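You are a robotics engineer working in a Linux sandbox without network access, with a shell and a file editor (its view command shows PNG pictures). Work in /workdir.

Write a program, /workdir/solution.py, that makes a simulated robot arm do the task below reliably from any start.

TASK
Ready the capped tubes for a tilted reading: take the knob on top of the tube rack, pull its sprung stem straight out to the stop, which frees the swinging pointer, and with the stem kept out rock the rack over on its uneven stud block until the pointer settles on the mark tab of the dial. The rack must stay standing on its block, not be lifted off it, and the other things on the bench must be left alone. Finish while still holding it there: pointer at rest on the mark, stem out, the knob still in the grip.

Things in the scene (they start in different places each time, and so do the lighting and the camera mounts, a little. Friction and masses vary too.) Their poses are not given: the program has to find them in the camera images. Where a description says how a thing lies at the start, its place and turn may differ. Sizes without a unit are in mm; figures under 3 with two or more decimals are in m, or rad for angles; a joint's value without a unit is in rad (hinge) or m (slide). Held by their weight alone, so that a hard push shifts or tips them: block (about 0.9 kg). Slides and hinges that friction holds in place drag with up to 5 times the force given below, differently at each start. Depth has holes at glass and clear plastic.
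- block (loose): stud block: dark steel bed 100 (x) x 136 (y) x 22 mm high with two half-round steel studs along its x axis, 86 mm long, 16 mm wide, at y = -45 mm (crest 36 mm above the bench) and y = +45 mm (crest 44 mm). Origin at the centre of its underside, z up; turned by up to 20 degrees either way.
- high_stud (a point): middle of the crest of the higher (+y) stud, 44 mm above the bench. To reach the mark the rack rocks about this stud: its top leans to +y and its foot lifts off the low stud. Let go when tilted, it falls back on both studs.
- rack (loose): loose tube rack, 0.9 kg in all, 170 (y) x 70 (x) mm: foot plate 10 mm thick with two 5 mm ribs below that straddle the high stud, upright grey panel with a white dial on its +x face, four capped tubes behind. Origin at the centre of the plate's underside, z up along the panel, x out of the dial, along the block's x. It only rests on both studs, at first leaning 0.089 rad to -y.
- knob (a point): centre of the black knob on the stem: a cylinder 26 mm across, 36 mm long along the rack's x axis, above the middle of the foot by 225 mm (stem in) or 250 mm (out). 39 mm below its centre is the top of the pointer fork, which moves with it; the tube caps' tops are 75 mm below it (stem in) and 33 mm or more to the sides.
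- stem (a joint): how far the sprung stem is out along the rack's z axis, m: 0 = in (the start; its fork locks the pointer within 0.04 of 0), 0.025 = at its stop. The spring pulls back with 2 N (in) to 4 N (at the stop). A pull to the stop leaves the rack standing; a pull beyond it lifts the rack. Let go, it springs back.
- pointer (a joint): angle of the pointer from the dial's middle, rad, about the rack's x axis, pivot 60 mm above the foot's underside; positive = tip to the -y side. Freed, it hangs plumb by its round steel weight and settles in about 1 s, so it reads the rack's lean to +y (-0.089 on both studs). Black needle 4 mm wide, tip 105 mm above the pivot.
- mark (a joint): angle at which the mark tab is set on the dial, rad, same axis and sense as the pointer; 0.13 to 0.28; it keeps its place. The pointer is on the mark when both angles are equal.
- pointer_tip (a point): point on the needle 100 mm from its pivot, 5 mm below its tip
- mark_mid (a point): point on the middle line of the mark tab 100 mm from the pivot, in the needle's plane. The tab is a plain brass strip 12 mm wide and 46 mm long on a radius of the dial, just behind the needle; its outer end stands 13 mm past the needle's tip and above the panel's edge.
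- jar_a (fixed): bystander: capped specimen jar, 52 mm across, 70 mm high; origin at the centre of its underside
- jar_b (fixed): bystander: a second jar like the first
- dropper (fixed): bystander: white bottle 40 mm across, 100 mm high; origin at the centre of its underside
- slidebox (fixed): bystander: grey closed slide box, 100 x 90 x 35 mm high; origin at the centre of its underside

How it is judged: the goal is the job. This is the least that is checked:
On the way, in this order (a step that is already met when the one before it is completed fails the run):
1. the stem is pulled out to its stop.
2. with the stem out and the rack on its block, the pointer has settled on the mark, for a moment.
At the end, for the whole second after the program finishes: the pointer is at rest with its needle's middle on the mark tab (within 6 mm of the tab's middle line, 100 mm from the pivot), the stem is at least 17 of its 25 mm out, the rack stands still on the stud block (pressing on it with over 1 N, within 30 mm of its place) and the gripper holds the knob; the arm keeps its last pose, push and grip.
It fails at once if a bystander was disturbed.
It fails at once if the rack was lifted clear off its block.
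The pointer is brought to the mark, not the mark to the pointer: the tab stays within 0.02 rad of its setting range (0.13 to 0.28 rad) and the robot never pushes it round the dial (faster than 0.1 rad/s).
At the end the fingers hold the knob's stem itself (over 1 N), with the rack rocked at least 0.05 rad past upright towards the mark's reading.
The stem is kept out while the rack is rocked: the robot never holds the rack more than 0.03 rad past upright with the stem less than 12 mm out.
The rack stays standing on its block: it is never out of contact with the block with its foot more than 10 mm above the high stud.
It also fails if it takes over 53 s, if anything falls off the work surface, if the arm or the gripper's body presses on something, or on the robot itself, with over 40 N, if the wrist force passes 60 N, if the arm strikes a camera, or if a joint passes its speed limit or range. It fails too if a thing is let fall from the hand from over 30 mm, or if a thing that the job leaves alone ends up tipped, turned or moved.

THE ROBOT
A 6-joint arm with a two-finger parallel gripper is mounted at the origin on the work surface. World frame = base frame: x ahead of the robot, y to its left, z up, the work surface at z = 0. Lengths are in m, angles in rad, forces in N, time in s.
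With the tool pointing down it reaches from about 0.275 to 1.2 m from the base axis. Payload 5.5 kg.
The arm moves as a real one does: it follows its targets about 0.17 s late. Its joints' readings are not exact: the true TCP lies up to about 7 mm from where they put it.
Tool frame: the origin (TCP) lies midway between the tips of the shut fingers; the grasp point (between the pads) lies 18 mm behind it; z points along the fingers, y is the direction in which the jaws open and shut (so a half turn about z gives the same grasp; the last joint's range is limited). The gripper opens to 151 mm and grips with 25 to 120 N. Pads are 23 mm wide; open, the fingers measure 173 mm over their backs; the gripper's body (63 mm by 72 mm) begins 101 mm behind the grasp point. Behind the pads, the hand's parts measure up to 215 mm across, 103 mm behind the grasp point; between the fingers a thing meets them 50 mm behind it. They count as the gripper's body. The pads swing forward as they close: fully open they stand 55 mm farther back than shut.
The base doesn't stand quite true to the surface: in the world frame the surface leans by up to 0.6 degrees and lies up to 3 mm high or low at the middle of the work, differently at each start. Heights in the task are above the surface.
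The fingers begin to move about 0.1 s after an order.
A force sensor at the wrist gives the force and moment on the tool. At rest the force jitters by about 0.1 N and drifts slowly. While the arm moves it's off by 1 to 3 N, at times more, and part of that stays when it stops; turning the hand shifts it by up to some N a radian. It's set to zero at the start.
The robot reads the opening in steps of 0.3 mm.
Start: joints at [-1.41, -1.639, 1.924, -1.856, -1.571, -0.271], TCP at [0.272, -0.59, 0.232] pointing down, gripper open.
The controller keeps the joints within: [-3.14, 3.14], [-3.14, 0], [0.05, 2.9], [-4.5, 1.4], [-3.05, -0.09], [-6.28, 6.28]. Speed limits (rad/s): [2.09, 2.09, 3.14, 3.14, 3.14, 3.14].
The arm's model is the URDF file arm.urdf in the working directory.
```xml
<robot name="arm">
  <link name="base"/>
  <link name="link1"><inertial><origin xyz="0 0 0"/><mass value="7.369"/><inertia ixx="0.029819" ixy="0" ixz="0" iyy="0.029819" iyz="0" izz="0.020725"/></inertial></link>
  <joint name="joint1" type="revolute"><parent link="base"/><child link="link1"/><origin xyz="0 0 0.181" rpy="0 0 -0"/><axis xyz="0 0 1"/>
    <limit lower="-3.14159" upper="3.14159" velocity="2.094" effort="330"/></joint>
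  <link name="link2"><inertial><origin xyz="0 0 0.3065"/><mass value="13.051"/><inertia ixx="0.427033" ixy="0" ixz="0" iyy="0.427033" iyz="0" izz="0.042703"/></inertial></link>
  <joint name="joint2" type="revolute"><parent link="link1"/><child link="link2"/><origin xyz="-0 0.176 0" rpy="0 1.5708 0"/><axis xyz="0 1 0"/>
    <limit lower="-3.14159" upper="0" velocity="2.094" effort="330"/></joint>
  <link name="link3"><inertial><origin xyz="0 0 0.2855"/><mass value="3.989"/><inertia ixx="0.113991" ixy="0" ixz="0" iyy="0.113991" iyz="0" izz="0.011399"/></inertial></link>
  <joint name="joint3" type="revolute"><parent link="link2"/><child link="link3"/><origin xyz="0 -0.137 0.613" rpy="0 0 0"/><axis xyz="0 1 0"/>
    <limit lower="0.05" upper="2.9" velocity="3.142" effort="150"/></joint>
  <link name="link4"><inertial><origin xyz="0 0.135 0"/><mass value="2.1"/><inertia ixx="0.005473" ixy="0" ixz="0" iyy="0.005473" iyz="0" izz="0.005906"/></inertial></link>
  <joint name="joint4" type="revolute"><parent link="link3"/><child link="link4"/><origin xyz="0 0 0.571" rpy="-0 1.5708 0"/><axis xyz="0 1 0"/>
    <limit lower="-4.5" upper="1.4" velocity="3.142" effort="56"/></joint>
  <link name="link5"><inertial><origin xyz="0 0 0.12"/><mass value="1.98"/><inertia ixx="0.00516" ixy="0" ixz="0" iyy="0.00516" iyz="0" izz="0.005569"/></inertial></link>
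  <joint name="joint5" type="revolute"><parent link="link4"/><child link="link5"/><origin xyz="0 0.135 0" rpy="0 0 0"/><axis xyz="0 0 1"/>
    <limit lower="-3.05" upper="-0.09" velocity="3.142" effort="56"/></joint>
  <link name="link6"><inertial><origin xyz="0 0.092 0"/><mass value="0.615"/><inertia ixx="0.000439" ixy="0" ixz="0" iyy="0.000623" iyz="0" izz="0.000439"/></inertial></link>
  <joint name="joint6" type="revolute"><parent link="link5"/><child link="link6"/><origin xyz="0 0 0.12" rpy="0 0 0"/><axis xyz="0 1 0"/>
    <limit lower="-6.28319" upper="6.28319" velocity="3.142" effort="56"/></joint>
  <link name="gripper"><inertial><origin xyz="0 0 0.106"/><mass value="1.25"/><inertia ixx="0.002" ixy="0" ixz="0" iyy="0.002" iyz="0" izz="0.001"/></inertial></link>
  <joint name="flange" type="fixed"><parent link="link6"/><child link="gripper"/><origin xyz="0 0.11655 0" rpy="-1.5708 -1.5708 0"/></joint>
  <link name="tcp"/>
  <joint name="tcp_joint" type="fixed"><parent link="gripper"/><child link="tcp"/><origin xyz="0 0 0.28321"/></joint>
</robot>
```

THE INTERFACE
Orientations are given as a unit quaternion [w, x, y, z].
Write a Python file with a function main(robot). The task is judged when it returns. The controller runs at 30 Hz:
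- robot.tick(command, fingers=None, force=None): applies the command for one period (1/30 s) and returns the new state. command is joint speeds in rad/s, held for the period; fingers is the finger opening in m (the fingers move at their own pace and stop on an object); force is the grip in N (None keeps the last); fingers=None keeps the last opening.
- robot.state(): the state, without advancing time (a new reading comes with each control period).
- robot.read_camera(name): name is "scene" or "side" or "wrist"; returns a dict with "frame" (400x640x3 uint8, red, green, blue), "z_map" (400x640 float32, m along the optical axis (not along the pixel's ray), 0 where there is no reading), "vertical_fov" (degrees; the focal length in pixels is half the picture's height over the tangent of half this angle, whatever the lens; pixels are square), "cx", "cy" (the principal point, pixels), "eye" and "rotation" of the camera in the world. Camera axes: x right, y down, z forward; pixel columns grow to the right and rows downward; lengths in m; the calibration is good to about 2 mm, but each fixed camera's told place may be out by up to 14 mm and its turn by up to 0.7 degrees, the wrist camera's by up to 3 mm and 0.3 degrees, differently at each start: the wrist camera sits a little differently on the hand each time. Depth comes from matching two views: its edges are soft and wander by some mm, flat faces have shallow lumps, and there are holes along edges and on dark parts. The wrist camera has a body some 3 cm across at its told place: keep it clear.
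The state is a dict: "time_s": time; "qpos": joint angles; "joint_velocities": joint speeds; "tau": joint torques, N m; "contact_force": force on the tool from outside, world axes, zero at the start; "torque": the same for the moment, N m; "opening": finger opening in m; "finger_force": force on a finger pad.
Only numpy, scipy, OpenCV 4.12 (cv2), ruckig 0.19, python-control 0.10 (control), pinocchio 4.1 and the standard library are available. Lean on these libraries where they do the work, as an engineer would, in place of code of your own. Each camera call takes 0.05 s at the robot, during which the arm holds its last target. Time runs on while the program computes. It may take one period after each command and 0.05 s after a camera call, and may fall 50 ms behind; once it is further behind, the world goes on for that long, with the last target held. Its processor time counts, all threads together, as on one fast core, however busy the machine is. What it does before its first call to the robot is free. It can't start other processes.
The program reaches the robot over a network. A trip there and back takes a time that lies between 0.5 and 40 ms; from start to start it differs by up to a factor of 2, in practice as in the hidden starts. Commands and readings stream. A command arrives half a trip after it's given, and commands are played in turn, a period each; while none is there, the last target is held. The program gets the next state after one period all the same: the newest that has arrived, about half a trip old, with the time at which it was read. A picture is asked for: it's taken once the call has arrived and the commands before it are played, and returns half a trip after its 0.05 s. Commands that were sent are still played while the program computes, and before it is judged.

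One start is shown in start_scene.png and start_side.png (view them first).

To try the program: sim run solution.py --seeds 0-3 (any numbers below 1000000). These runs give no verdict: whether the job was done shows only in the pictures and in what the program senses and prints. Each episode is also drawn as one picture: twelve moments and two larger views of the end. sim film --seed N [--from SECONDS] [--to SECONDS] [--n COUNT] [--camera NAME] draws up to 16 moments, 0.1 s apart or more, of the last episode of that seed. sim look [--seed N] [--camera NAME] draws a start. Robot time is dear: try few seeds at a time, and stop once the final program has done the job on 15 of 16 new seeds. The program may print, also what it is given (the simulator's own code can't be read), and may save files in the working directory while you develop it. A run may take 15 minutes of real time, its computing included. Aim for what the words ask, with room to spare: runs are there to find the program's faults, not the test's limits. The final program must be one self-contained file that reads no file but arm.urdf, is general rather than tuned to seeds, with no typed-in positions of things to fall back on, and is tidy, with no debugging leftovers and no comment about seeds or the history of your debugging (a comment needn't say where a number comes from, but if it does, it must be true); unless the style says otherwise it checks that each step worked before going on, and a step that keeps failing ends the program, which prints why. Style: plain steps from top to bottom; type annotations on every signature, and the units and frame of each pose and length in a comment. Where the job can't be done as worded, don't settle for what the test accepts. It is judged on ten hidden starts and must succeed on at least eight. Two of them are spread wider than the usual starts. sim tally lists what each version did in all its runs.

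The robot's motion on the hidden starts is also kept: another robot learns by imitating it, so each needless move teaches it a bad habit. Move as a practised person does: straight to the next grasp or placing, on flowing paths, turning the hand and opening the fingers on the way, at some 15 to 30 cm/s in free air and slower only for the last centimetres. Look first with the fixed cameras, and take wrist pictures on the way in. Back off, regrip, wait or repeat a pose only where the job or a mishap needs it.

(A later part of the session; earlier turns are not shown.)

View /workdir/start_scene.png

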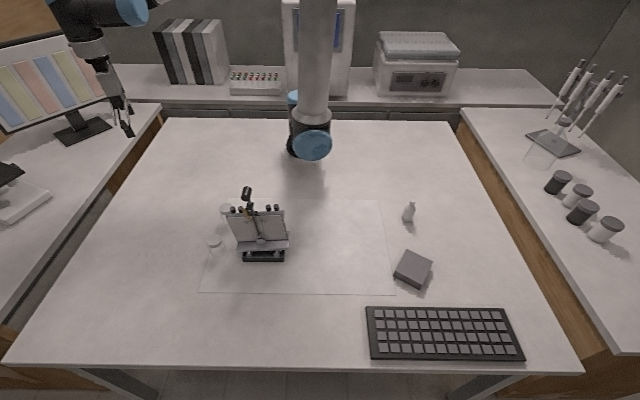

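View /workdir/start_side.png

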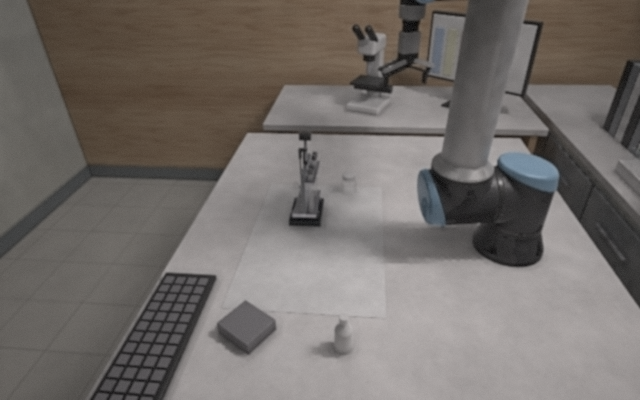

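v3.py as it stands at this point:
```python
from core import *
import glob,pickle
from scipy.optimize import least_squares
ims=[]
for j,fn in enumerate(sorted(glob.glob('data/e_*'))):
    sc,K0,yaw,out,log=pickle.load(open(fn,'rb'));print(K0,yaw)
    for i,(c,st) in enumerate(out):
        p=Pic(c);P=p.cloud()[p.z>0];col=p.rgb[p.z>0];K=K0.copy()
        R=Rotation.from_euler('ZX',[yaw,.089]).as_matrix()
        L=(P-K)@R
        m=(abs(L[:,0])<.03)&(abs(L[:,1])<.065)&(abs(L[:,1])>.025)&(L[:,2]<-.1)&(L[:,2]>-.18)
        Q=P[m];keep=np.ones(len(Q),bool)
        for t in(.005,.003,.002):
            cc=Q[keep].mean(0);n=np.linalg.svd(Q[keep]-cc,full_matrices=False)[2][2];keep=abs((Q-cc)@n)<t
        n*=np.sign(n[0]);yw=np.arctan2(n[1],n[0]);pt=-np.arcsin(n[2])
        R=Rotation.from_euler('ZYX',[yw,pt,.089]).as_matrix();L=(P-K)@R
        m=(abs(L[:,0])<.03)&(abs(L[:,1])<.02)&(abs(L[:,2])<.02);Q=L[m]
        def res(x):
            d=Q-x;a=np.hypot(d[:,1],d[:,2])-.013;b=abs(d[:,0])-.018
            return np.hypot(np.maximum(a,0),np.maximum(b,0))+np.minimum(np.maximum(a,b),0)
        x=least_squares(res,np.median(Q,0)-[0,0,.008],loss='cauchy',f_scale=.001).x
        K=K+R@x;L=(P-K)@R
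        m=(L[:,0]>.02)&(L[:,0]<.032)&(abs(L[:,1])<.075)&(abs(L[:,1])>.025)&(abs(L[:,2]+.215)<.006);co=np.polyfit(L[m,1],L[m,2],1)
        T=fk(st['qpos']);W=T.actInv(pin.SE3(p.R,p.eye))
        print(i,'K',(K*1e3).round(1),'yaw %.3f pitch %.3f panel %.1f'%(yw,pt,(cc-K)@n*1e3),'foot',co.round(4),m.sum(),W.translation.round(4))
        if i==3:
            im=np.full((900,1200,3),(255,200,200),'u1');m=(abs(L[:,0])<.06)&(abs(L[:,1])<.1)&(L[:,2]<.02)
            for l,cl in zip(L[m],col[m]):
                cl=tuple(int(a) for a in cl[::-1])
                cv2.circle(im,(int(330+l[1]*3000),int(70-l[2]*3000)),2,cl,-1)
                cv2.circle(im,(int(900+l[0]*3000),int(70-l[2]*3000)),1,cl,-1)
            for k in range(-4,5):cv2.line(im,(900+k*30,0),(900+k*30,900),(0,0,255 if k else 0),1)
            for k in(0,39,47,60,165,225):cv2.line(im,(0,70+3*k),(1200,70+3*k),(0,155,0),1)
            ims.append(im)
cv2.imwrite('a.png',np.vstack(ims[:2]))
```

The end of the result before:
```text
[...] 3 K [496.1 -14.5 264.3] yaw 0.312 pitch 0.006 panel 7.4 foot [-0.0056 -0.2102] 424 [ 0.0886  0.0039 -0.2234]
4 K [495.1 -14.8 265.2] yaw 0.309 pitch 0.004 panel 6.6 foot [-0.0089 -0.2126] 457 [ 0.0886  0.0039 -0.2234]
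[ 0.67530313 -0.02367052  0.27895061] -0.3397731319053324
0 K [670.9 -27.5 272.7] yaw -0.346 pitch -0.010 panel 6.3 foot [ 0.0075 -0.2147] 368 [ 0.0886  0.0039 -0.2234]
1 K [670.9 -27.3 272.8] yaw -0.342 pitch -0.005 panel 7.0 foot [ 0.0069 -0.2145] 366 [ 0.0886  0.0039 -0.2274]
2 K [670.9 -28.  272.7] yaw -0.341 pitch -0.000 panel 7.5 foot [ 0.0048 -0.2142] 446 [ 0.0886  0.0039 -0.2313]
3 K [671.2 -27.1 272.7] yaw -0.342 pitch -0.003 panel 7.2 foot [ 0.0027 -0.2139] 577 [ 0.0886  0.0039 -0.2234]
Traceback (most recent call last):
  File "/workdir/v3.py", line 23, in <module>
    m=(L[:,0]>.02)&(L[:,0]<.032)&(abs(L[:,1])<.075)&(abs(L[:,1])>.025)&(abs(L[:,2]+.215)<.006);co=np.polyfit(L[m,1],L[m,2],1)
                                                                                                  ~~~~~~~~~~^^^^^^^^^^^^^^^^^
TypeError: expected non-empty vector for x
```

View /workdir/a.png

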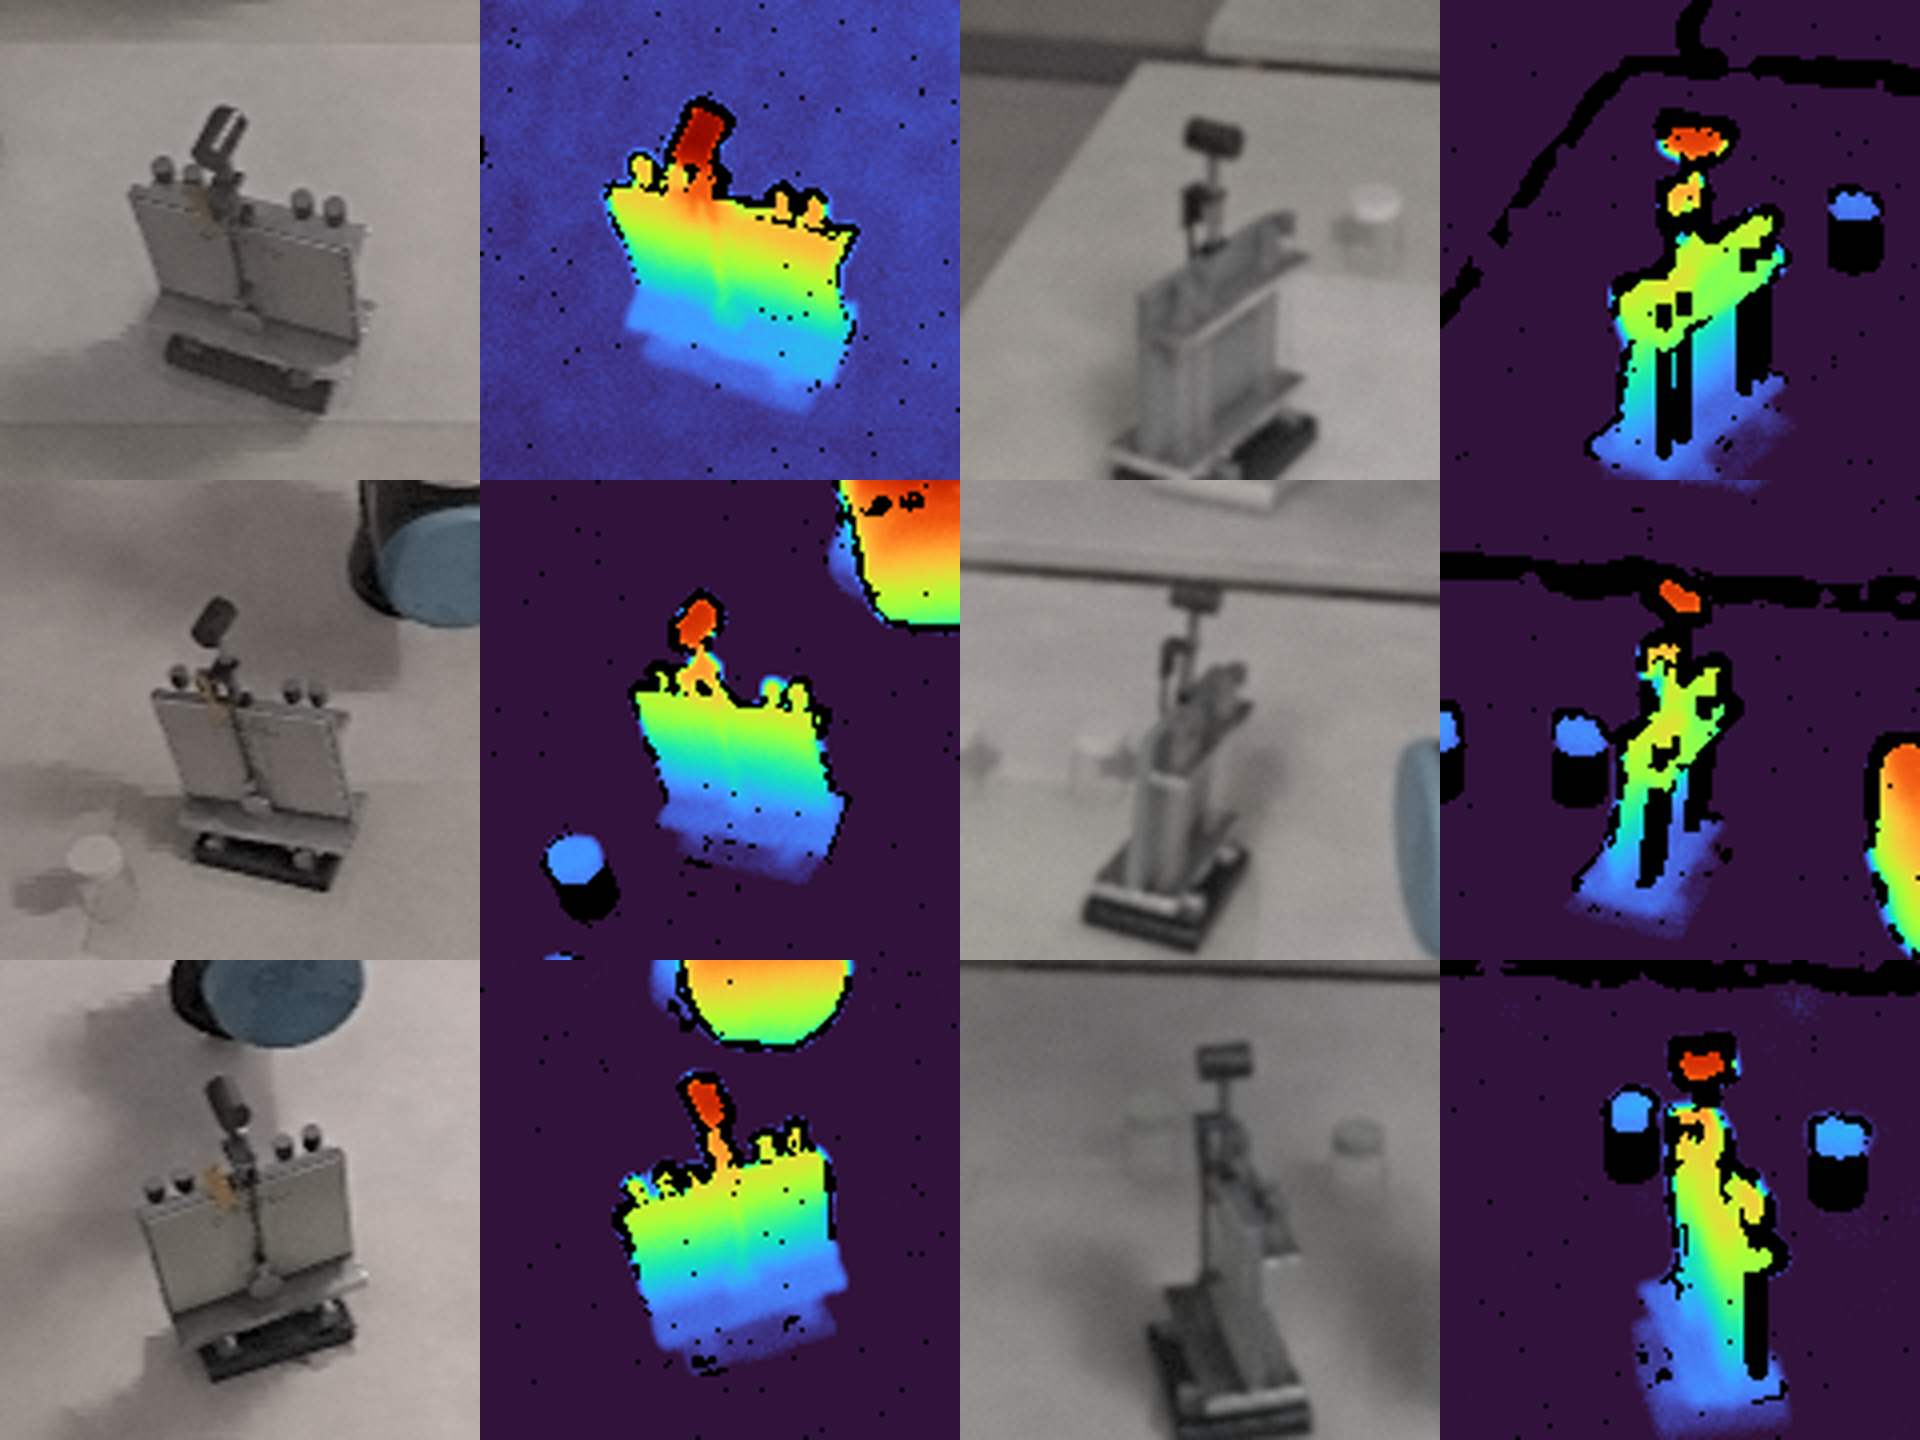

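```bash
cd /workdir; python3 - <<'E'
s=open('v3.py').read()
s=s.replace("        m=(abs(L[:,0])<.03)&(abs(L[:,1])<.02)&(abs(L[:,2])<.02);Q=L[m]\n","""        T=fk(st['qpos']);free=(P-T.translation)@T.rotation[:,2]>0.0
        m=free&(abs(L[:,0])<.05)&(abs(L[:,1])<.05)&(abs(L[:,2])<.05);Q=L[m];Q=Q[Q[:,2]>np.percentile(Q[:,2],97)-.024];Q=Q[np.linalg.norm(Q-np.median(Q,0),axis=1)<.03]
""").replace("enumerate(out)","enumerate(out[:4])")
open('v3.py','w').write(s)
E
python3 v3.py
```

View /workdir/a.png

```text
[ 0.4214825  -0.14422591  0.24874978] -0.25852671175182823
0 K [ 415.7 -162.5  268. ] yaw -0.285 pitch -0.015 panel 5.9 foot [-0.0036 -0.2145] 391 [ 0.0886  0.0039 -0.2234]
1 K [ 416.  -162.   267.8] yaw -0.288 pitch -0.012 panel 6.1 foot [-0.0049 -0.2143] 399 [ 0.0886  0.0039 -0.2281]
2 K [ 416.2 -161.9  267.6] yaw -0.285 pitch -0.003 panel 7.1 foot [-0.007  -0.2139] 493 [ 0.0886  0.0039 -0.2313]
3 K [ 416.3 -160.9  267.4] yaw -0.286 pitch -0.007 panel 6.8 foot [-0.0043 -0.2139] 625 [ 0.0886  0.0039 -0.2234]
[ 0.51138817 -0.0136459   0.25398163] 0.3297469386224867
0 K [496.8 -16.  269.1] yaw 0.317 pitch 0.006 panel 6.9 foot [-0.0114 -0.2151] 345 [ 0.0886  0.0039 -0.2234]
1 K [496.7 -16.2 269. ] yaw 0.317 pitch 0.003 panel 6.6 foot [-0.0093 -0.2153] 349 [ 0.0886  0.0039 -0.2274]
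2 K [496.7 -14.5 269.6] yaw 0.314 pitch 0.008 panel 6.9 foot [-0.0017 -0.2154] 438 [ 0.0886  0.0039 -0.2313]
3 K [496.1 -14.4 270. ] yaw 0.312 pitch 0.006 panel 7.4 foot [-0.011  -0.2155] 557 [ 0.0886  0.0039 -0.2234]
[ 0.67530313 -0.02367052  0.27895061] -0.3397731319053324
0 K [670.9 -27.6 272.7] yaw -0.346 pitch -0.010 panel 6.3 foot [ 0.0075 -0.2147] 367 [ 0.0886  0.0039 -0.2234]
1 K [671.  -27.3 272.8] yaw -0.342 pitch -0.005 panel 7.0 foot [ 0.0068 -0.2145] 368 [ 0.0886  0.0039 -0.2274]
2 K [670.9 -28.  272.7] yaw -0.341 pitch -0.000 panel 7.5 foot [ 0.0048 -0.2142] 446 [ 0.0886  0.0039 -0.2313]
3 K [671.2 -27.1 272.7] yaw -0.342 pitch -0.003 panel 7.2 foot [ 0.0028 -0.2139] 579 [ 0.0886  0.0039 -0.2234]
```

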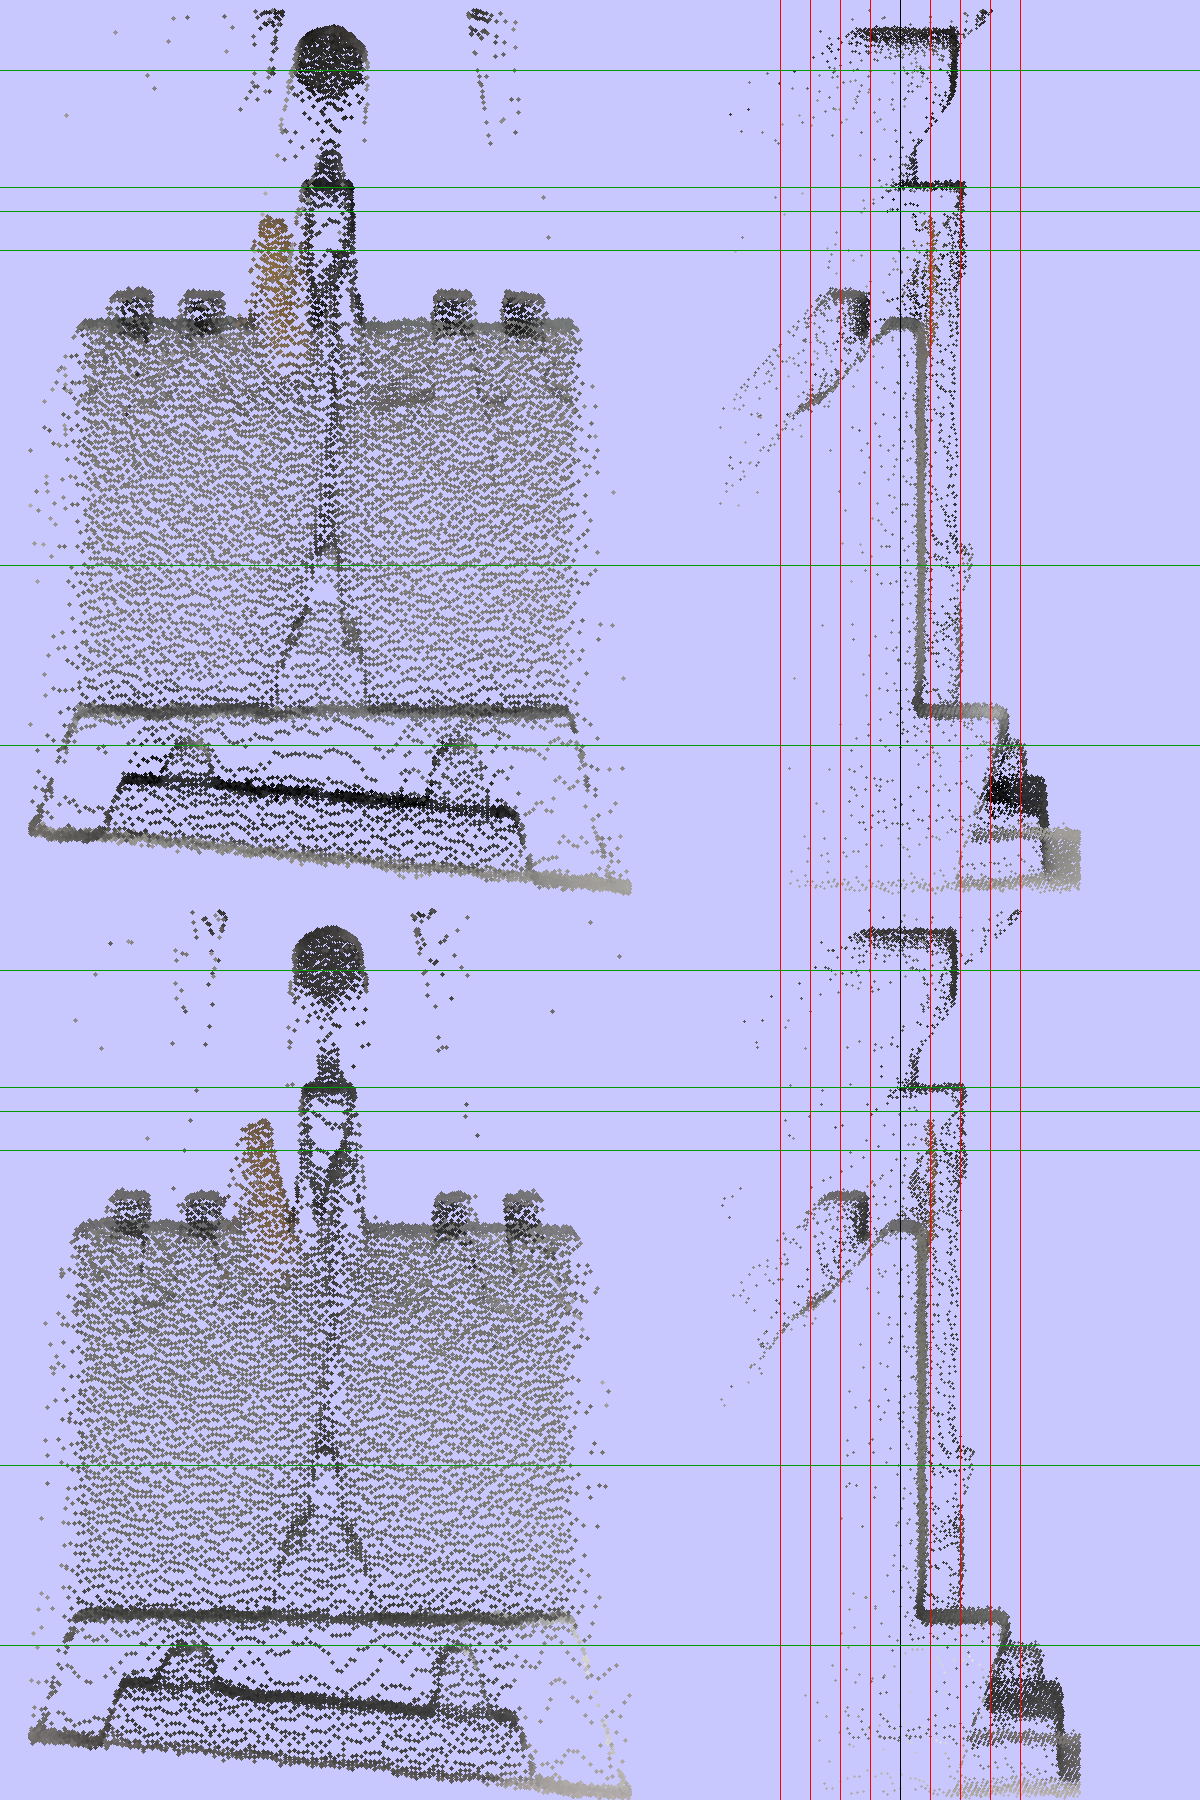

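```bash
cd /workdir; cat > solution.py <<'E'
"""Pull the tube rack's stem out and rock the rack until its pointer is on the mark.

Units: m, rad, N, s. Frames:
  world  the robot's base frame.
  tool   origin at the TCP, z along the fingers, y across the jaws, camera on the +x side.
  rack   origin at the centre of the foot's underside, x out of the dial, z up the stem.
"""
from dataclasses import dataclass
from typing import Any

import cv2
import numpy as np
import pinocchio as pin
from scipy.optimize import least_squares
from scipy.spatial.transform import Rotation

# The rack: lengths in m in the rack frame, angles in rad about its x axis.
REST_LEAN = 0.089  # towards -y, standing on both studs
KNOB = np.array([0.0, 0.0, 0.225])  # centre of the knob, stem in
KNOB_RADIUS = 0.013
KNOB_HALF_LENGTH = 0.018
STEM_TRAVEL = 0.025
FORK_TOP_Z = 0.186  # stem in
FOOT_TOP_Z = 0.010
STUD_AXIS = np.array([0.0, 0.045, -0.008])  # a point on the high stud's axis, rack at rest
STUD_RADIUS = 0.008
PIVOT_Z = 0.060
TAB_X = 0.010  # face of the mark tab
NEEDLE_X = 0.017  # face of the needle
MARK_RANGE = (0.13, 0.28)

# The hand.
HAND_TILT = 0.45  # rad, leaning over the dial so that the wrist camera can read it
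PAD_DEPTH = 0.017  # m along tool z, from the middle of the pads on the knob to the TCP
READY_OPENING = 0.065  # m
GRIP_FORCE = 40.0  # N

# The motion.
PERIOD = 1 / 30  # s
CRUISE_SPEED = 0.28  # m/s
JOINT_SPEED = 1.5  # rad/s, the most any joint is asked for
LOOK_DISTANCES = (0.125, 0.055)  # m of path left to the knob at each wrist picture
STEM_HELD = 0.023  # m out while rocking: just off the stop, so the rack keeps its weight
MARK_TOLERANCE = 0.02  # rad between pointer and mark
TRIES = 3

MODEL = pin.buildModelFromUrdf("arm.urdf")
DATA = MODEL.createData()
TCP = MODEL.getFrameId("tcp")


class StepFailed(Exception):
    """A step did not work; the message says why."""


# ------------------------------------------------------------------ geometry


def shift(offset: np.ndarray) -> pin.SE3:
    """Pure translation by offset (m, in the frame it is applied in)."""
    return pin.SE3(np.eye(3), np.asarray(offset, float))


def turn(axes: str, angles: Any) -> pin.SE3:
    """Pure rotation by Euler angles (rad, in the frame it is applied in)."""
    return pin.SE3(Rotation.from_euler(axes, angles).as_matrix(), np.zeros(3))


def local(frame: pin.SE3, points: np.ndarray) -> np.ndarray:
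    """Points (m, world) expressed in frame (a pose in the world), in m."""
    return (points - frame.translation) @ frame.rotation


def in_box(points: np.ndarray, low: tuple, high: tuple) -> np.ndarray:
    """Mask of the points between two corners (all in m, in the same frame)."""
    return np.all((points > low) & (points < high), axis=-1)


def ease(share: float) -> float:
    """Smooth step from 0 to 1."""
    share = min(max(share, 0.0), 1.0)
    return share * share * (3 - 2 * share)


def fit_plane(points: np.ndarray, axis: int, what: str) -> np.ndarray:
    """Robust (slope, slope, offset in m) giving coordinate axis from the other two (m)."""
    if len(points) < 40:
        raise StepFailed(f"cannot see the {what}")
    terms = np.c_[np.delete(points, axis, axis=1), np.ones(len(points))]
    plane = np.array([0.0, 0.0, np.median(points[:, axis])])
    for _ in range(6):
        miss = np.abs(terms @ plane - points[:, axis])
        near = miss <= 2.5 * np.median(miss)
        plane = np.linalg.lstsq(terms[near], points[near, axis], rcond=None)[0]
    return plane


def rack_under(knob: np.ndarray, yaw: float, lean: float) -> pin.SE3:
    """Rack pose (world) from its knob's centre (m, world), its yaw and its lean to -y (rad)."""
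    return shift(knob) * turn("ZX", [yaw, lean]) * shift(-KNOB)


def rocked(rack: pin.SE3, angle: float) -> pin.SE3:
    """Rack pose (world) after rolling by angle (rad) over the high stud from rack (at rest)."""
    roll = shift([0.0, -STUD_RADIUS * angle, 0.0])
    return rack * shift(STUD_AXIS) * turn("x", -angle) * roll * shift(-STUD_AXIS)


def grip_pose(rack: pin.SE3, stem: float) -> pin.SE3:
    """Tool pose (world) holding the knob of rack (a pose in the world), stem out by stem (m)."""
    knob = rack * shift(KNOB + [0.0, 0.0, stem])
    return knob * turn("YX", [HAND_TILT, np.pi]) * shift([0.0, 0.0, PAD_DEPTH])


def tool_pose(joints: np.ndarray) -> pin.SE3:
    """Tool pose (world) at the joint angles (rad)."""
    pin.framesForwardKinematics(MODEL, DATA, joints)
    return DATA.oMf[TCP].copy()


def joints_for(pose: pin.SE3, near: np.ndarray) -> np.ndarray:
    """Joint angles (rad), close to near (rad), that put the tool at pose (world)."""
    joints = near.copy()
    for _ in range(20):
        error = pin.log6(tool_pose(joints).actInv(pose)).vector
        if np.linalg.norm(error) < 1e-7:
            if np.all((joints > MODEL.lowerPositionLimit) & (joints < MODEL.upperPositionLimit)):
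                return joints
            break
        joints += np.linalg.solve(pin.computeFrameJacobian(MODEL, DATA, joints, TCP), error)
    raise StepFailed("the pose is out of the arm's reach")


# ------------------------------------------------------------------ the arm


class Arm:
    """Streams tool poses to the robot, and keeps its joint target and newest state."""

    def __init__(self, robot: Any) -> None:
        self.robot = robot
        self.state = robot.state()
        self.target = np.array(self.state["qpos"])  # rad
        self.fingers = float(self.state["opening"])  # m, the opening asked for

    def step(self, pose: pin.SE3) -> None:
        """Head for the tool pose (world) for one period."""
        speeds = (joints_for(pose, self.target) - self.target) / PERIOD  # rad/s
        speeds /= max(1.0, np.abs(speeds).max() / JOINT_SPEED)
        self.target = self.target + speeds * PERIOD
        self.state = self.robot.tick(speeds, fingers=self.fingers, force=GRIP_FORCE)

    def hold(self, duration: float) -> None:
        """Keep the target for duration (s)."""
        pose = tool_pose(self.target)  # world
        for _ in range(round(duration / PERIOD)):
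            self.step(pose)

    def glide(self, goal: pin.SE3, duration: float) -> None:
        """Move smoothly to the tool pose goal (world) in duration (s)."""
        start = tool_pose(self.target)  # world
        steps = round(duration / PERIOD)
        for step in range(1, steps + 1):
            self.step(pin.SE3.Interpolate(start, goal, ease(step / steps)))

    def pose(self) -> pin.SE3:
        """Tool pose (world) as the joints read now."""
        return tool_pose(np.array(self.state["qpos"]))

    def holds_knob(self) -> bool:
        """Whether the pads press on something as wide as the knob."""
        as_wide = abs(self.state["opening"] - 2 * KNOB_RADIUS) < 0.004  # m
        return as_wide and self.state["finger_force"] > 0.5 * GRIP_FORCE


# ------------------------------------------------------------------ seeing


@dataclass
class Picture:
    """One colour and depth picture."""

    colour: np.ndarray  # red, green, blue
    depth: np.ndarray  # m along the optical axis, 0 where unknown
    camera: pin.SE3  # pose in the world
    focal: float  # pixels
    centre: np.ndarray  # principal point (column, row)

    def pixels(self, frame: pin.SE3, points: np.ndarray) -> np.ndarray:
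        """(column, row) of points (m) given in frame (a pose in the world)."""
        seen = local(frame.actInv(self.camera), points)  # m, camera
        return seen[..., :2] / seen[..., 2:] * self.focal + self.centre

    def cloud(self, frame: pin.SE3, window: tuple = np.s_[:, :]) -> np.ndarray:
        """The window's pixels as points (m) in frame (a pose in the world); NaN where unknown."""
        rows = np.arange(self.depth.shape[0])[window[0], None]
        columns = np.arange(self.depth.shape[1])[None, window[1]]
        z = np.where(self.depth[window] > 0, self.depth[window], np.nan)
        x, y = (columns - self.centre[0]) / self.focal * z, (rows - self.centre[1]) / self.focal * z
        return local(self.camera.actInv(frame), np.stack([x, y, z], axis=-1))

    def rack_cloud(self, rack: pin.SE3) -> np.ndarray:
        """Image of the points (m, rack frame) around rack (a pose in the world)."""
        corners = np.array([[x, y, z] for x in (-0.05, 0.06) for y in (-0.11, 0.11)
                            for z in (-0.02, 0.27)])  # m, rack
        pixels = self.pixels(rack, corners)
        low, high = np.maximum([pixels.min(axis=0), pixels.max(axis=0)], 0).astype(int)
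        return self.cloud(rack, np.s_[low[1]:high[1], low[0]:high[0]])

    def dial(self, rack: pin.SE3, x: float, y: np.ndarray, z: np.ndarray) -> np.ndarray:
        """Colours at the grid y, z of the plane x (m, in the frame rack, a pose in the world)."""
        points = np.stack(np.broadcast_arrays(x, y, z), axis=-1)
        pixels = self.pixels(rack, points).astype(np.float32)
        return cv2.remap(self.colour, pixels, None, cv2.INTER_LINEAR).astype(np.float32)


def take_picture(robot: Any, name: str) -> Picture:
    """Read the named camera."""
    shot = robot.read_camera(name)
    rotation = Rotation.from_quat(np.roll(shot["rotation"], -1)).as_matrix()
    focal = shot["frame"].shape[0] / 2 / np.tan(np.radians(shot["vertical_fov"]) / 2)
    return Picture(shot["frame"], shot["z_map"], pin.SE3(rotation, np.array(shot["eye"], float)),
                   focal, np.array([shot["cx"], shot["cy"]]))


def blobs(mask: np.ndarray, least: int) -> list[np.ndarray]:
    """Masks of the connected parts of mask with at least that many pixels, largest first."""
    if not mask.any():
        return []
    _, labels, stats, _ = cv2.connectedComponentsWithStats(mask.astype(np.uint8))
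    areas = stats[1:, cv2.CC_STAT_AREA]
    return [labels == index + 1 for index in np.argsort(-areas) if areas[index] >= least]


def find_rack(picture: Picture) -> pin.SE3:
    """Rough rack pose (world) from the scene camera: an upright panel with a knob above it."""
    points = picture.cloud(pin.SE3.Identity())  # m, world
    reach = np.hypot(points[..., 0], points[..., 1])  # m from the base axis
    ahead = (reach > 0.28) & (reach < 1.1) & (points[..., 0] > 0.2)
    bench = fit_plane(points[ahead & (np.abs(points[..., 2]) < 0.04)][::20], 2, "bench")
    points[..., 2] -= points[..., :2] @ bench[:2] + bench[2]  # now m above the bench
    height = points[..., 2]
    knob_high = points[ahead & (height > 0.25) & (height < 0.295)]
    for blob in blobs(ahead & (height > 0.105) & (height < 0.16), 80):
        panel = points[blob]
        slope = fit_plane(panel, 0, "panel")[0]
        width = np.ptp(np.percentile(panel[:, 1], [2, 98])) * np.hypot(1, slope)  # m
        above = np.linalg.norm(knob_high[:, :2] - np.median(panel[:, :2], axis=0), axis=1) < 0.05
        if 0.12 < width < 0.22 and abs(slope) < 1 and above.sum() >= 8:
            knob_top = np.median(knob_high[above], axis=0)  # m, world
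            return rack_under(knob_top - [0, 0, 0.6 * KNOB_RADIUS], -np.arctan(slope), REST_LEAN)
    raise StepFailed("the scene camera shows no rack")


def fit_knob(points: np.ndarray) -> np.ndarray:
    """Centre of the knob from points on its upper side (all in m, rack frame)."""

    def distances(centre: np.ndarray) -> np.ndarray:
        """Signed distances (m) of the points from a knob at centre (m, rack frame)."""
        x, y, z = (points - centre).T
        side, end = np.hypot(y, z) - KNOB_RADIUS, np.abs(x) - KNOB_HALF_LENGTH
        outside = np.hypot(np.maximum(side, 0), np.maximum(end, 0))
        return outside + np.minimum(np.maximum(side, end), 0)

    guess = np.median(points, axis=0) - [0.006, 0.0, 0.008]
    fit = least_squares(distances, guess, loss="cauchy", f_scale=0.001, xtol=1e-4, max_nfev=20)
    if np.median(np.abs(fit.fun)) > 0.002:
        raise StepFailed("the thing on top of the rack is not shaped like the knob")
    return fit.x


def fit_foot(points: np.ndarray) -> np.ndarray:
    """Plane z(x, y) of the foot's top in front of the dial, from points (m, rack frame)."""
    ledge = points[in_box(points, (0.014, -0.07, -0.008), (0.03, 0.07, 0.028))]
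    return fit_plane(ledge[np.abs(ledge[:, 1]) > 0.025], 2, "rack's foot")


def jaw_offset(picture: Picture, tool: pin.SE3) -> float:
    """Where the camera sees the middle of the jaws (m along tool y); tool is a pose (world)."""
    column, row = picture.pixels(tool, np.zeros(3)).astype(int)
    points = picture.cloud(tool, np.s_[row - 30:row + 50, column - 90:column + 90])  # m, tool
    tips = points[in_box(points, (-0.015, -0.06, -0.035), (0.015, 0.06, -0.005))][:, 1]
    left, right = tips[tips > 0.015], tips[tips < -0.015]
    if min(len(left), len(right)) < 30:
        return 0.0
    return float(np.clip((np.median(left) + np.median(right)) / 2, -0.005, 0.005))


def locate_rack(picture: Picture, rough: pin.SE3, tool: pin.SE3) -> pin.SE3:
    """Pose (world) of the resting rack, from a wrist picture and rough and tool poses (world)."""
    points = picture.rack_cloud(rough)  # m, rough rack frame
    past_fingers = local(rough.actInv(tool), points)[..., 2] > 0.0
    top = blobs(past_fingers & in_box(points, (-0.06, -0.05, 0.207), (0.06, 0.05, 0.27)), 80)
    if not top:
        raise StepFailed("the wrist camera shows no knob")
    knob = fit_knob(points[top[0]])  # m, rough rack frame
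    points = points - (knob - KNOB)  # m, rack frame but for a small turn
    face = points[in_box(points, (-0.01, -0.07, 0.035), (0.025, 0.07, 0.125))]
    yaw = -np.arctan(fit_plane(face[np.abs(face[:, 1]) > 0.025], 0, "dial")[0])
    lean = np.arctan(fit_foot(points)[1])
    rack = rough * rack_under(knob, yaw, lean)
    return shift(-jaw_offset(picture, tool) * tool.rotation[:, 1]) * rack


def read_mark(picture: Picture, rack: pin.SE3) -> float:
    """Angle (rad) of the brass tab's middle line on the dial of rack (a pose in the world)."""
    angles = np.arange(-0.05, 0.45, 0.004)  # rad
    radii = np.arange(0.082, 0.108, 0.001)[:, None]  # m from the pivot
    colours = picture.dial(rack, TAB_X, -radii * np.sin(angles), PIVOT_Z + radii * np.cos(angles))
    red, _, blue = colours.mean(axis=0).T
    brass = red - blue * np.percentile(red / (blue + 1), 30)  # redness beyond the lighting's tint
    on_tab = angles[brass > 0.45 * brass.max()]
    if brass.max() < 6 or not 0.05 < np.ptp(on_tab) < 0.2:
        raise StepFailed("cannot make out the mark tab")
    return float(on_tab[0] + on_tab[-1]) / 2


def read_pointer(picture: Picture, rack: pin.SE3) -> float:
    """Angle (rad) of the needle where it meets the tab, on rack (a pose in the world)."""
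    across = np.arange(-0.06, 0.04, 0.0005)  # m, rack y
    up = np.arange(0.02, 0.092, 0.002)  # m above the pivot
    grey = np.log(picture.dial(rack, NEEDLE_X, across, PIVOT_Z + up[:, None]).sum(axis=-1) + 10)
    grey = cv2.blur(grey, (5, 1))
    darkness = np.minimum(np.roll(grey, 9, axis=1), np.roll(grey, -9, axis=1)) - grey
    # Each candidate line is given by its y (m) at the pivot and at the tab's middle.
    tab_up = 0.093  # m above the pivot
    at_pivot, at_tab = np.meshgrid(np.arange(-0.008, 0.008, 0.001), across[20:-20])
    lines = at_pivot[..., None] + (at_tab - at_pivot)[..., None] * up / tab_up
    score = darkness[np.arange(len(up)), np.rint((lines - across[0]) / 0.0005).astype(int)]
    score = score.mean(axis=-1)
    if score.max() < 0.06:
        raise StepFailed("cannot make out the needle")
    return float(np.arctan2(-at_tab.flat[score.argmax()], tab_up))


def read_stem(picture: Picture, rack: pin.SE3) -> float:
    """How far (m) the stem is out on rack (a pose in the world): fork's height above the foot."""
    points = picture.rack_cloud(rack)  # m, rack
    fork = points[in_box(points, (0.008, -0.006, 0.175), (0.018, 0.006, 0.222))]
    if len(fork) < 10:
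        raise StepFailed("cannot see the pointer fork")
    foot_top = fit_foot(points) @ [0.022, 0.0, 1.0]  # m, rack z
    return float(np.median(fork[:, 2]) - foot_top) - (FORK_TOP_Z - FOOT_TOP_Z)


# ------------------------------------------------------------------ the steps


def survey(robot: Any) -> pin.SE3:
    """Rough rack pose (world), from the scene camera."""
    for _ in range(TRIES):
        try:
            return find_rack(take_picture(robot, "scene"))
        except StepFailed as failure:
            reason = failure
    raise reason


def look_at_rack(arm: Arm, rough: pin.SE3) -> tuple[pin.SE3, float]:
    """Rack pose (world) and mark angle (rad), given the rough pose (world); stops to retry."""
    for _ in range(TRIES):
        picture = take_picture(arm.robot, "wrist")
        arm.state = arm.robot.state()
        try:
            rack = locate_rack(picture, rough, arm.pose())
            return rack, float(np.clip(read_mark(picture, rack), *MARK_RANGE))
        except StepFailed as failure:
            reason = failure
            arm.hold(0.3)
    raise reason


def plan_reach(start: np.ndarray, goal: np.ndarray, up: np.ndarray) -> np.ndarray:
    """Points 1 mm apart on an arc from start to goal (m, world) that ends coming down along up."""
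    span = np.linalg.norm(np.cross(goal - start, up))  # m sideways
    rise = min(1.0, span / 0.3)
    over = goal + up * (0.1 + 0.09 * rise)
    controls = np.array([start, start + 0.3 * (over - start) + [0, 0, 0.12 * rise],
                         over, over, goal + up * 0.1, goal])
    t = np.linspace(0, 1, 400)[:, None]
    curve = sum(weight * t**k * (1 - t)**(5 - k) * controls[k]
                for k, weight in enumerate((1, 5, 10, 10, 5, 1)))
    along = np.r_[0, np.cumsum(np.linalg.norm(np.diff(curve, axis=0), axis=1))]  # m
    even = np.linspace(0, along[-1], round(along[-1] / 0.001) + 1)
    return np.stack([np.interp(even, along, column) for column in curve.T], axis=1)


def reach_knob(arm: Arm, rack: pin.SE3) -> tuple[pin.SE3, float]:
    """Sweep the open jaws down around the knob, steering by wrist pictures on the way in.

    Takes the rough rack pose (world); returns the exact one (world) and the mark angle (rad).
    """
    start, goal = tool_pose(arm.target), grip_pose(rack, 0.0)  # world
    path = plan_reach(start.translation, goal.translation, rack.rotation[:, 2])  # m, world
    to_go = np.linspace(0.0, 0.001 * (len(path) - 1), len(path))  # m
    twist = pin.log3(goal.rotation.T @ start.rotation)  # rad, tool frame at the goal
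    left, speed = to_go[-1], 0.0  # m, m/s
    looks = list(LOOK_DISTANCES)
    # The correction of the goal (tool frame) is faded from old to new over a stretch of path.
    old = new = fix = pin.SE3.Identity()
    fade_from = left  # m to go
    arm.fingers = READY_OPENING
    while left > 0:
        speed = min(CRUISE_SPEED, speed + 0.6 * PERIOD, np.sqrt(2 * 0.14 * left) + 0.003)
        left = max(0.0, left - speed * PERIOD)
        place = np.array([np.interp(left, to_go, column[::-1]) for column in path.T])  # m, world
        unturned = ease((left - 0.12) / max(to_go[-1] - 0.12, 0.01))
        fix = pin.SE3.Interpolate(old, new, ease((fade_from - left) / (0.6 * fade_from)))
        arm.step(pin.SE3(goal.rotation @ pin.exp3(twist * unturned), place) * fix)
        if looks and left <= looks[0]:
            looks.pop(0)
            rack, mark = look_at_rack(arm, rack)
            old, new, fade_from = fix, goal.actInv(grip_pose(rack, 0.0)), left
    return rack, mark


def close_on_knob(arm: Arm) -> None:
    """Close the fingers and wait until they press on the knob."""
    arm.fingers = 0.0
    for _ in range(round(2.0 / PERIOD)):
        arm.hold(PERIOD)
        if arm.holds_knob():
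            arm.hold(0.1)
            return
    raise StepFailed(f"the fingers closed to {arm.state['opening'] * 1000:.0f} mm, not on the knob")


def pull_stem(arm: Arm, rack: pin.SE3) -> float:
    """Pull the stem of rack (a pose in the world) until its stop is felt.

    Returns how far (m, along rack z) the hand had risen at the stop.
    """
    up = rack.rotation[:, 2]  # world
    seat = grip_pose(rack, 0.0).translation  # m, world
    creep_from = STEM_TRAVEL - 0.002  # m
    asked, speed = 0.0, 0.0  # m, m/s
    spring = []  # N, the pull felt during the last stretch before the stop
    while asked < STEM_TRAVEL + 0.005:
        speed = min(speed + 0.15 * PERIOD, np.sqrt(2 * 0.06 * max(creep_from - asked, 0) + 0.003**2))
        asked += speed * PERIOD
        arm.step(grip_pose(rack, asked))
        risen = float((arm.pose().translation - seat) @ up)  # m
        pull = -float(np.dot(arm.state["contact_force"], up))  # N
        if risen > STEM_TRAVEL - 0.001 and spring and pull > np.median(spring) + 1.5:
            return risen
        if risen > STEM_TRAVEL - 0.005:
            spring.append(pull)
    raise StepFailed("the stem's stop was not felt")


def take_knob_and_pull(arm: Arm, rack: pin.SE3) -> tuple[pin.SE3, float, float]:
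    """Grip the knob and pull the stem out, starting over after a miss.

    Takes the rough rack pose (world); returns the exact one (world), the mark angle (rad)
    and the hand's rise at the stem's stop (m, along rack z).
    """
    for _ in range(TRIES):
        rack, mark = reach_knob(arm, rack)
        try:
            close_on_knob(arm)
            return rack, mark, pull_stem(arm, rack)
        except StepFailed as failure:
            reason = failure
            print(f"Letting go: {failure}")
            arm.glide(grip_pose(rack, 0.0), 0.8)
            arm.fingers = READY_OPENING
            arm.hold(0.7)
            arm.glide(grip_pose(rack, 0.13), 1.2)
    raise reason


def rock(arm: Arm, rack: pin.SE3, angles: tuple[float, float], rises: tuple[float, float]) -> None:
    """Roll rack (its resting pose in the world) over the high stud, from one angle to another.

    angles are in rad from rest; rises are the hand's first and last rise (m, along rack z).
    """
    duration = 0.6 + abs(angles[1] - angles[0]) / 0.25  # s
    steps = round(duration / PERIOD)
    for step in range(1, steps + 1):
        angle = angles[0] + (angles[1] - angles[0]) * ease(step / steps)
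        rise = rises[0] + (rises[1] - rises[0]) * ease(step * PERIOD / 0.4)
        arm.step(grip_pose(rocked(rack, angle), rise))
        if not arm.holds_knob():
            raise StepFailed("the knob slipped out of the grip")


def rock_to_mark(arm: Arm, rack: pin.SE3, mark: float, stop: float) -> None:
    """Rock until the wrist camera shows the pointer at rest on the mark with the stem out.

    rack is the resting pose (world), mark is in rad, stop is the hand's rise (m, along rack z).
    """
    angle = REST_LEAN + mark  # rad from rest
    rise = stop - (STEM_TRAVEL - STEM_HELD)  # m
    rock(arm, rack, (0.0, angle), (stop, rise))
    arm.hold(0.7)
    before = None  # rad, the pointer's previous reading
    for _ in range(15):
        arm.hold(0.2)
        picture = take_picture(arm.robot, "wrist")
        tilted = rocked(rack, angle)  # world
        try:
            pointer, stem = read_pointer(picture, tilted), read_stem(picture, tilted)
            miss = read_mark(picture, tilted) - pointer  # rad
        except StepFailed as failure:
            reason = str(failure)
            continue
        reason = f"pointer {miss:+.3f} rad short of the mark, stem {stem * 1000:.1f} mm out"
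        settled = before is not None and abs(pointer - before) < 0.008
        before = pointer
        if not settled:
            continue
        stem_out = stem > STEM_HELD - 0.003
        if abs(miss) < MARK_TOLERANCE and stem_out and arm.holds_knob():
            print(f"Holding the rack on the mark: {reason}")
            return
        new_angle = float(np.clip(angle + miss, MARK_RANGE[0], MARK_RANGE[1] + 2 * REST_LEAN))
        new_rise = rise if stem_out else min(rise + STEM_HELD - stem, stop + 0.003)
        rock(arm, rack, (angle, new_angle), (rise, new_rise))
        angle, rise, before = new_angle, new_rise, None
        arm.hold(0.6)
    raise StepFailed(f"the pointer did not settle on the mark ({reason})")


def main(robot: Any) -> None:
    """Find the rack, take its knob, pull the stem, rock to the mark and keep holding."""
    arm = Arm(robot)
    try:
        rack = survey(robot)  # pose in the world
        rack, mark, stop = take_knob_and_pull(arm, rack)  # pose in the world, rad, m
        rock_to_mark(arm, rack, mark, stop)
    except StepFailed as failure:
        print(f"Stopped: {failure}")
E
cat > t2.py <<'E'
from solution import *
import solution as S,glob,pickle,time
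class Fk:
    def __init__(s,c):s.c=c
    def read_camera(s,n):return s.c
pic=lambda c:take_picture(Fk(c),'')
if __name__=='__main__':
  for fn in sorted(glob.glob('data/g_*')):
    d=pickle.load(open(fn,'rb'));t=time.process_time();r=find_rack(pic(d['scene']));print((r*KNOB).round(4),pin.rpy.matrixToRpy(r.rotation).round(3),time.process_time()-t)
  for fn in sorted(glob.glob('data/e_*')):
    sc,K0,yaw,out,log=pickle.load(open(fn,'rb'));r0=find_rack(pic(sc))
    for c,st in out[:4]:
        p=pic(c);T=tool_pose(st['qpos']);t=time.process_time();r=locate_rack(p,r0,T);m=read_mark(p,r);t=time.process_time()-t
        print((r*KNOB*1e3).round(1),pin.rpy.matrixToRpy(r.rotation).round(3),'jaw %.1f mark %.3f ptr %.3f stem %.1f t %.3f'%(jaw_offset(p,T)*1e3,m,read_pointer(p,r),read_stem(p,r)*1e3,t))
  P=plan_reach(np.array([.272,-.59,.232]),r*KNOB,r.rotation[:,2]);print(len(P));print(local(r*shift(KNOB),P[::-1][:320:20]).round(3))
E
OMP_NUM_THREADS=1 python3 t2.py
```

```text
[ 0.6755 -0.0242  0.2651] [ 0.089  0.    -0.34 ] 0.025546159000000013
[ 0.422  -0.1441  0.2623] [ 0.089  0.    -0.258] 0.01444945000000003
[ 0.5109 -0.0137  0.2631] [0.089 0.    0.326] 0.014018829999999982
[ 0.5665 -0.1808  0.2636] [ 0.089 -0.     0.061] 0.013087908999999953
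[0.6722 0.1232 0.2659] [ 0.089  0.    -0.136] 0.013682159000000027
[0.599  0.0178 0.2641] [ 0.089  0.    -0.29 ] 0.013754960999999954
[ 416.  -161.3  268.2] [ 0.085  0.002 -0.284] jaw 1.3 mark 0.186 ptr -0.027 stem 0.4 t 0.010
[ 416.2 -161.1  267.8] [ 0.087  0.003 -0.288] jaw 0.9 mark 0.188 ptr -0.027 stem 0.2 t 0.009
[ 416.6 -160.4  267.7] [ 0.084  0.002 -0.283] jaw 1.5 mark 0.186 ptr -0.022 stem -0.2 t 0.011
[ 416.5 -160.   267.5] [ 0.083  0.002 -0.284] jaw 1.0 mark 0.188 ptr -0.022 stem 0.0 t 0.014
[497.  -16.8 269. ] [0.078 0.001 0.315] jaw -0.8 mark 0.186 ptr -0.054 stem 0.7 t 0.010
[496.9 -16.9 268.9] [0.08  0.001 0.315] jaw -0.7 mark 0.186 ptr -0.064 stem 0.1 t 0.010
[496.9 -15.1 269.5] [0.088 0.001 0.314] jaw -0.6 mark 0.208 ptr -0.038 stem 1.2 t 0.010
[496.2 -14.9 269.9] [0.078 0.001 0.314] jaw -0.5 mark 0.206 ptr -0.043 stem 0.8 t 0.014
[671.3 -26.1 272.8] [ 0.097  0.    -0.343] jaw 1.5 mark 0.228 ptr -0.011 stem 0.6 t 0.009
[671.5 -25.6 272.9] [ 0.096 -0.    -0.339] jaw 1.8 mark 0.234 ptr -0.000 stem 0.1 t 0.008
[671.6 -26.  272.9] [ 0.095 -0.    -0.34 ] jaw 2.1 mark 0.226 ptr -0.011 stem 0.5 t 0.010
[671.7 -25.7 272.9] [ 0.092  0.    -0.341] jaw 1.6 mark 0.228 ptr -0.011 stem -0.2 t 0.013
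846
[[ 0.     0.     0.   ]
 [-0.    -0.     0.02 ]
 [-0.    -0.     0.04 ]
 [-0.    -0.001  0.06 ]
 [-0.001 -0.002  0.08 ]
 [-0.001 -0.005  0.1  ]
 [-0.003 -0.011  0.119]
 [-0.006 -0.022  0.135]
 [-0.011 -0.037  0.147]
 [-0.016 -0.054  0.156]
 [-0.021 -0.073  0.161]
 [-0.026 -0.092  0.165]
 [-0.032 -0.111  0.167]
 [-0.037 -0.13   0.168]
 [-0.043 -0.149  0.168]
 [-0.048 -0.168  0.168]]
```

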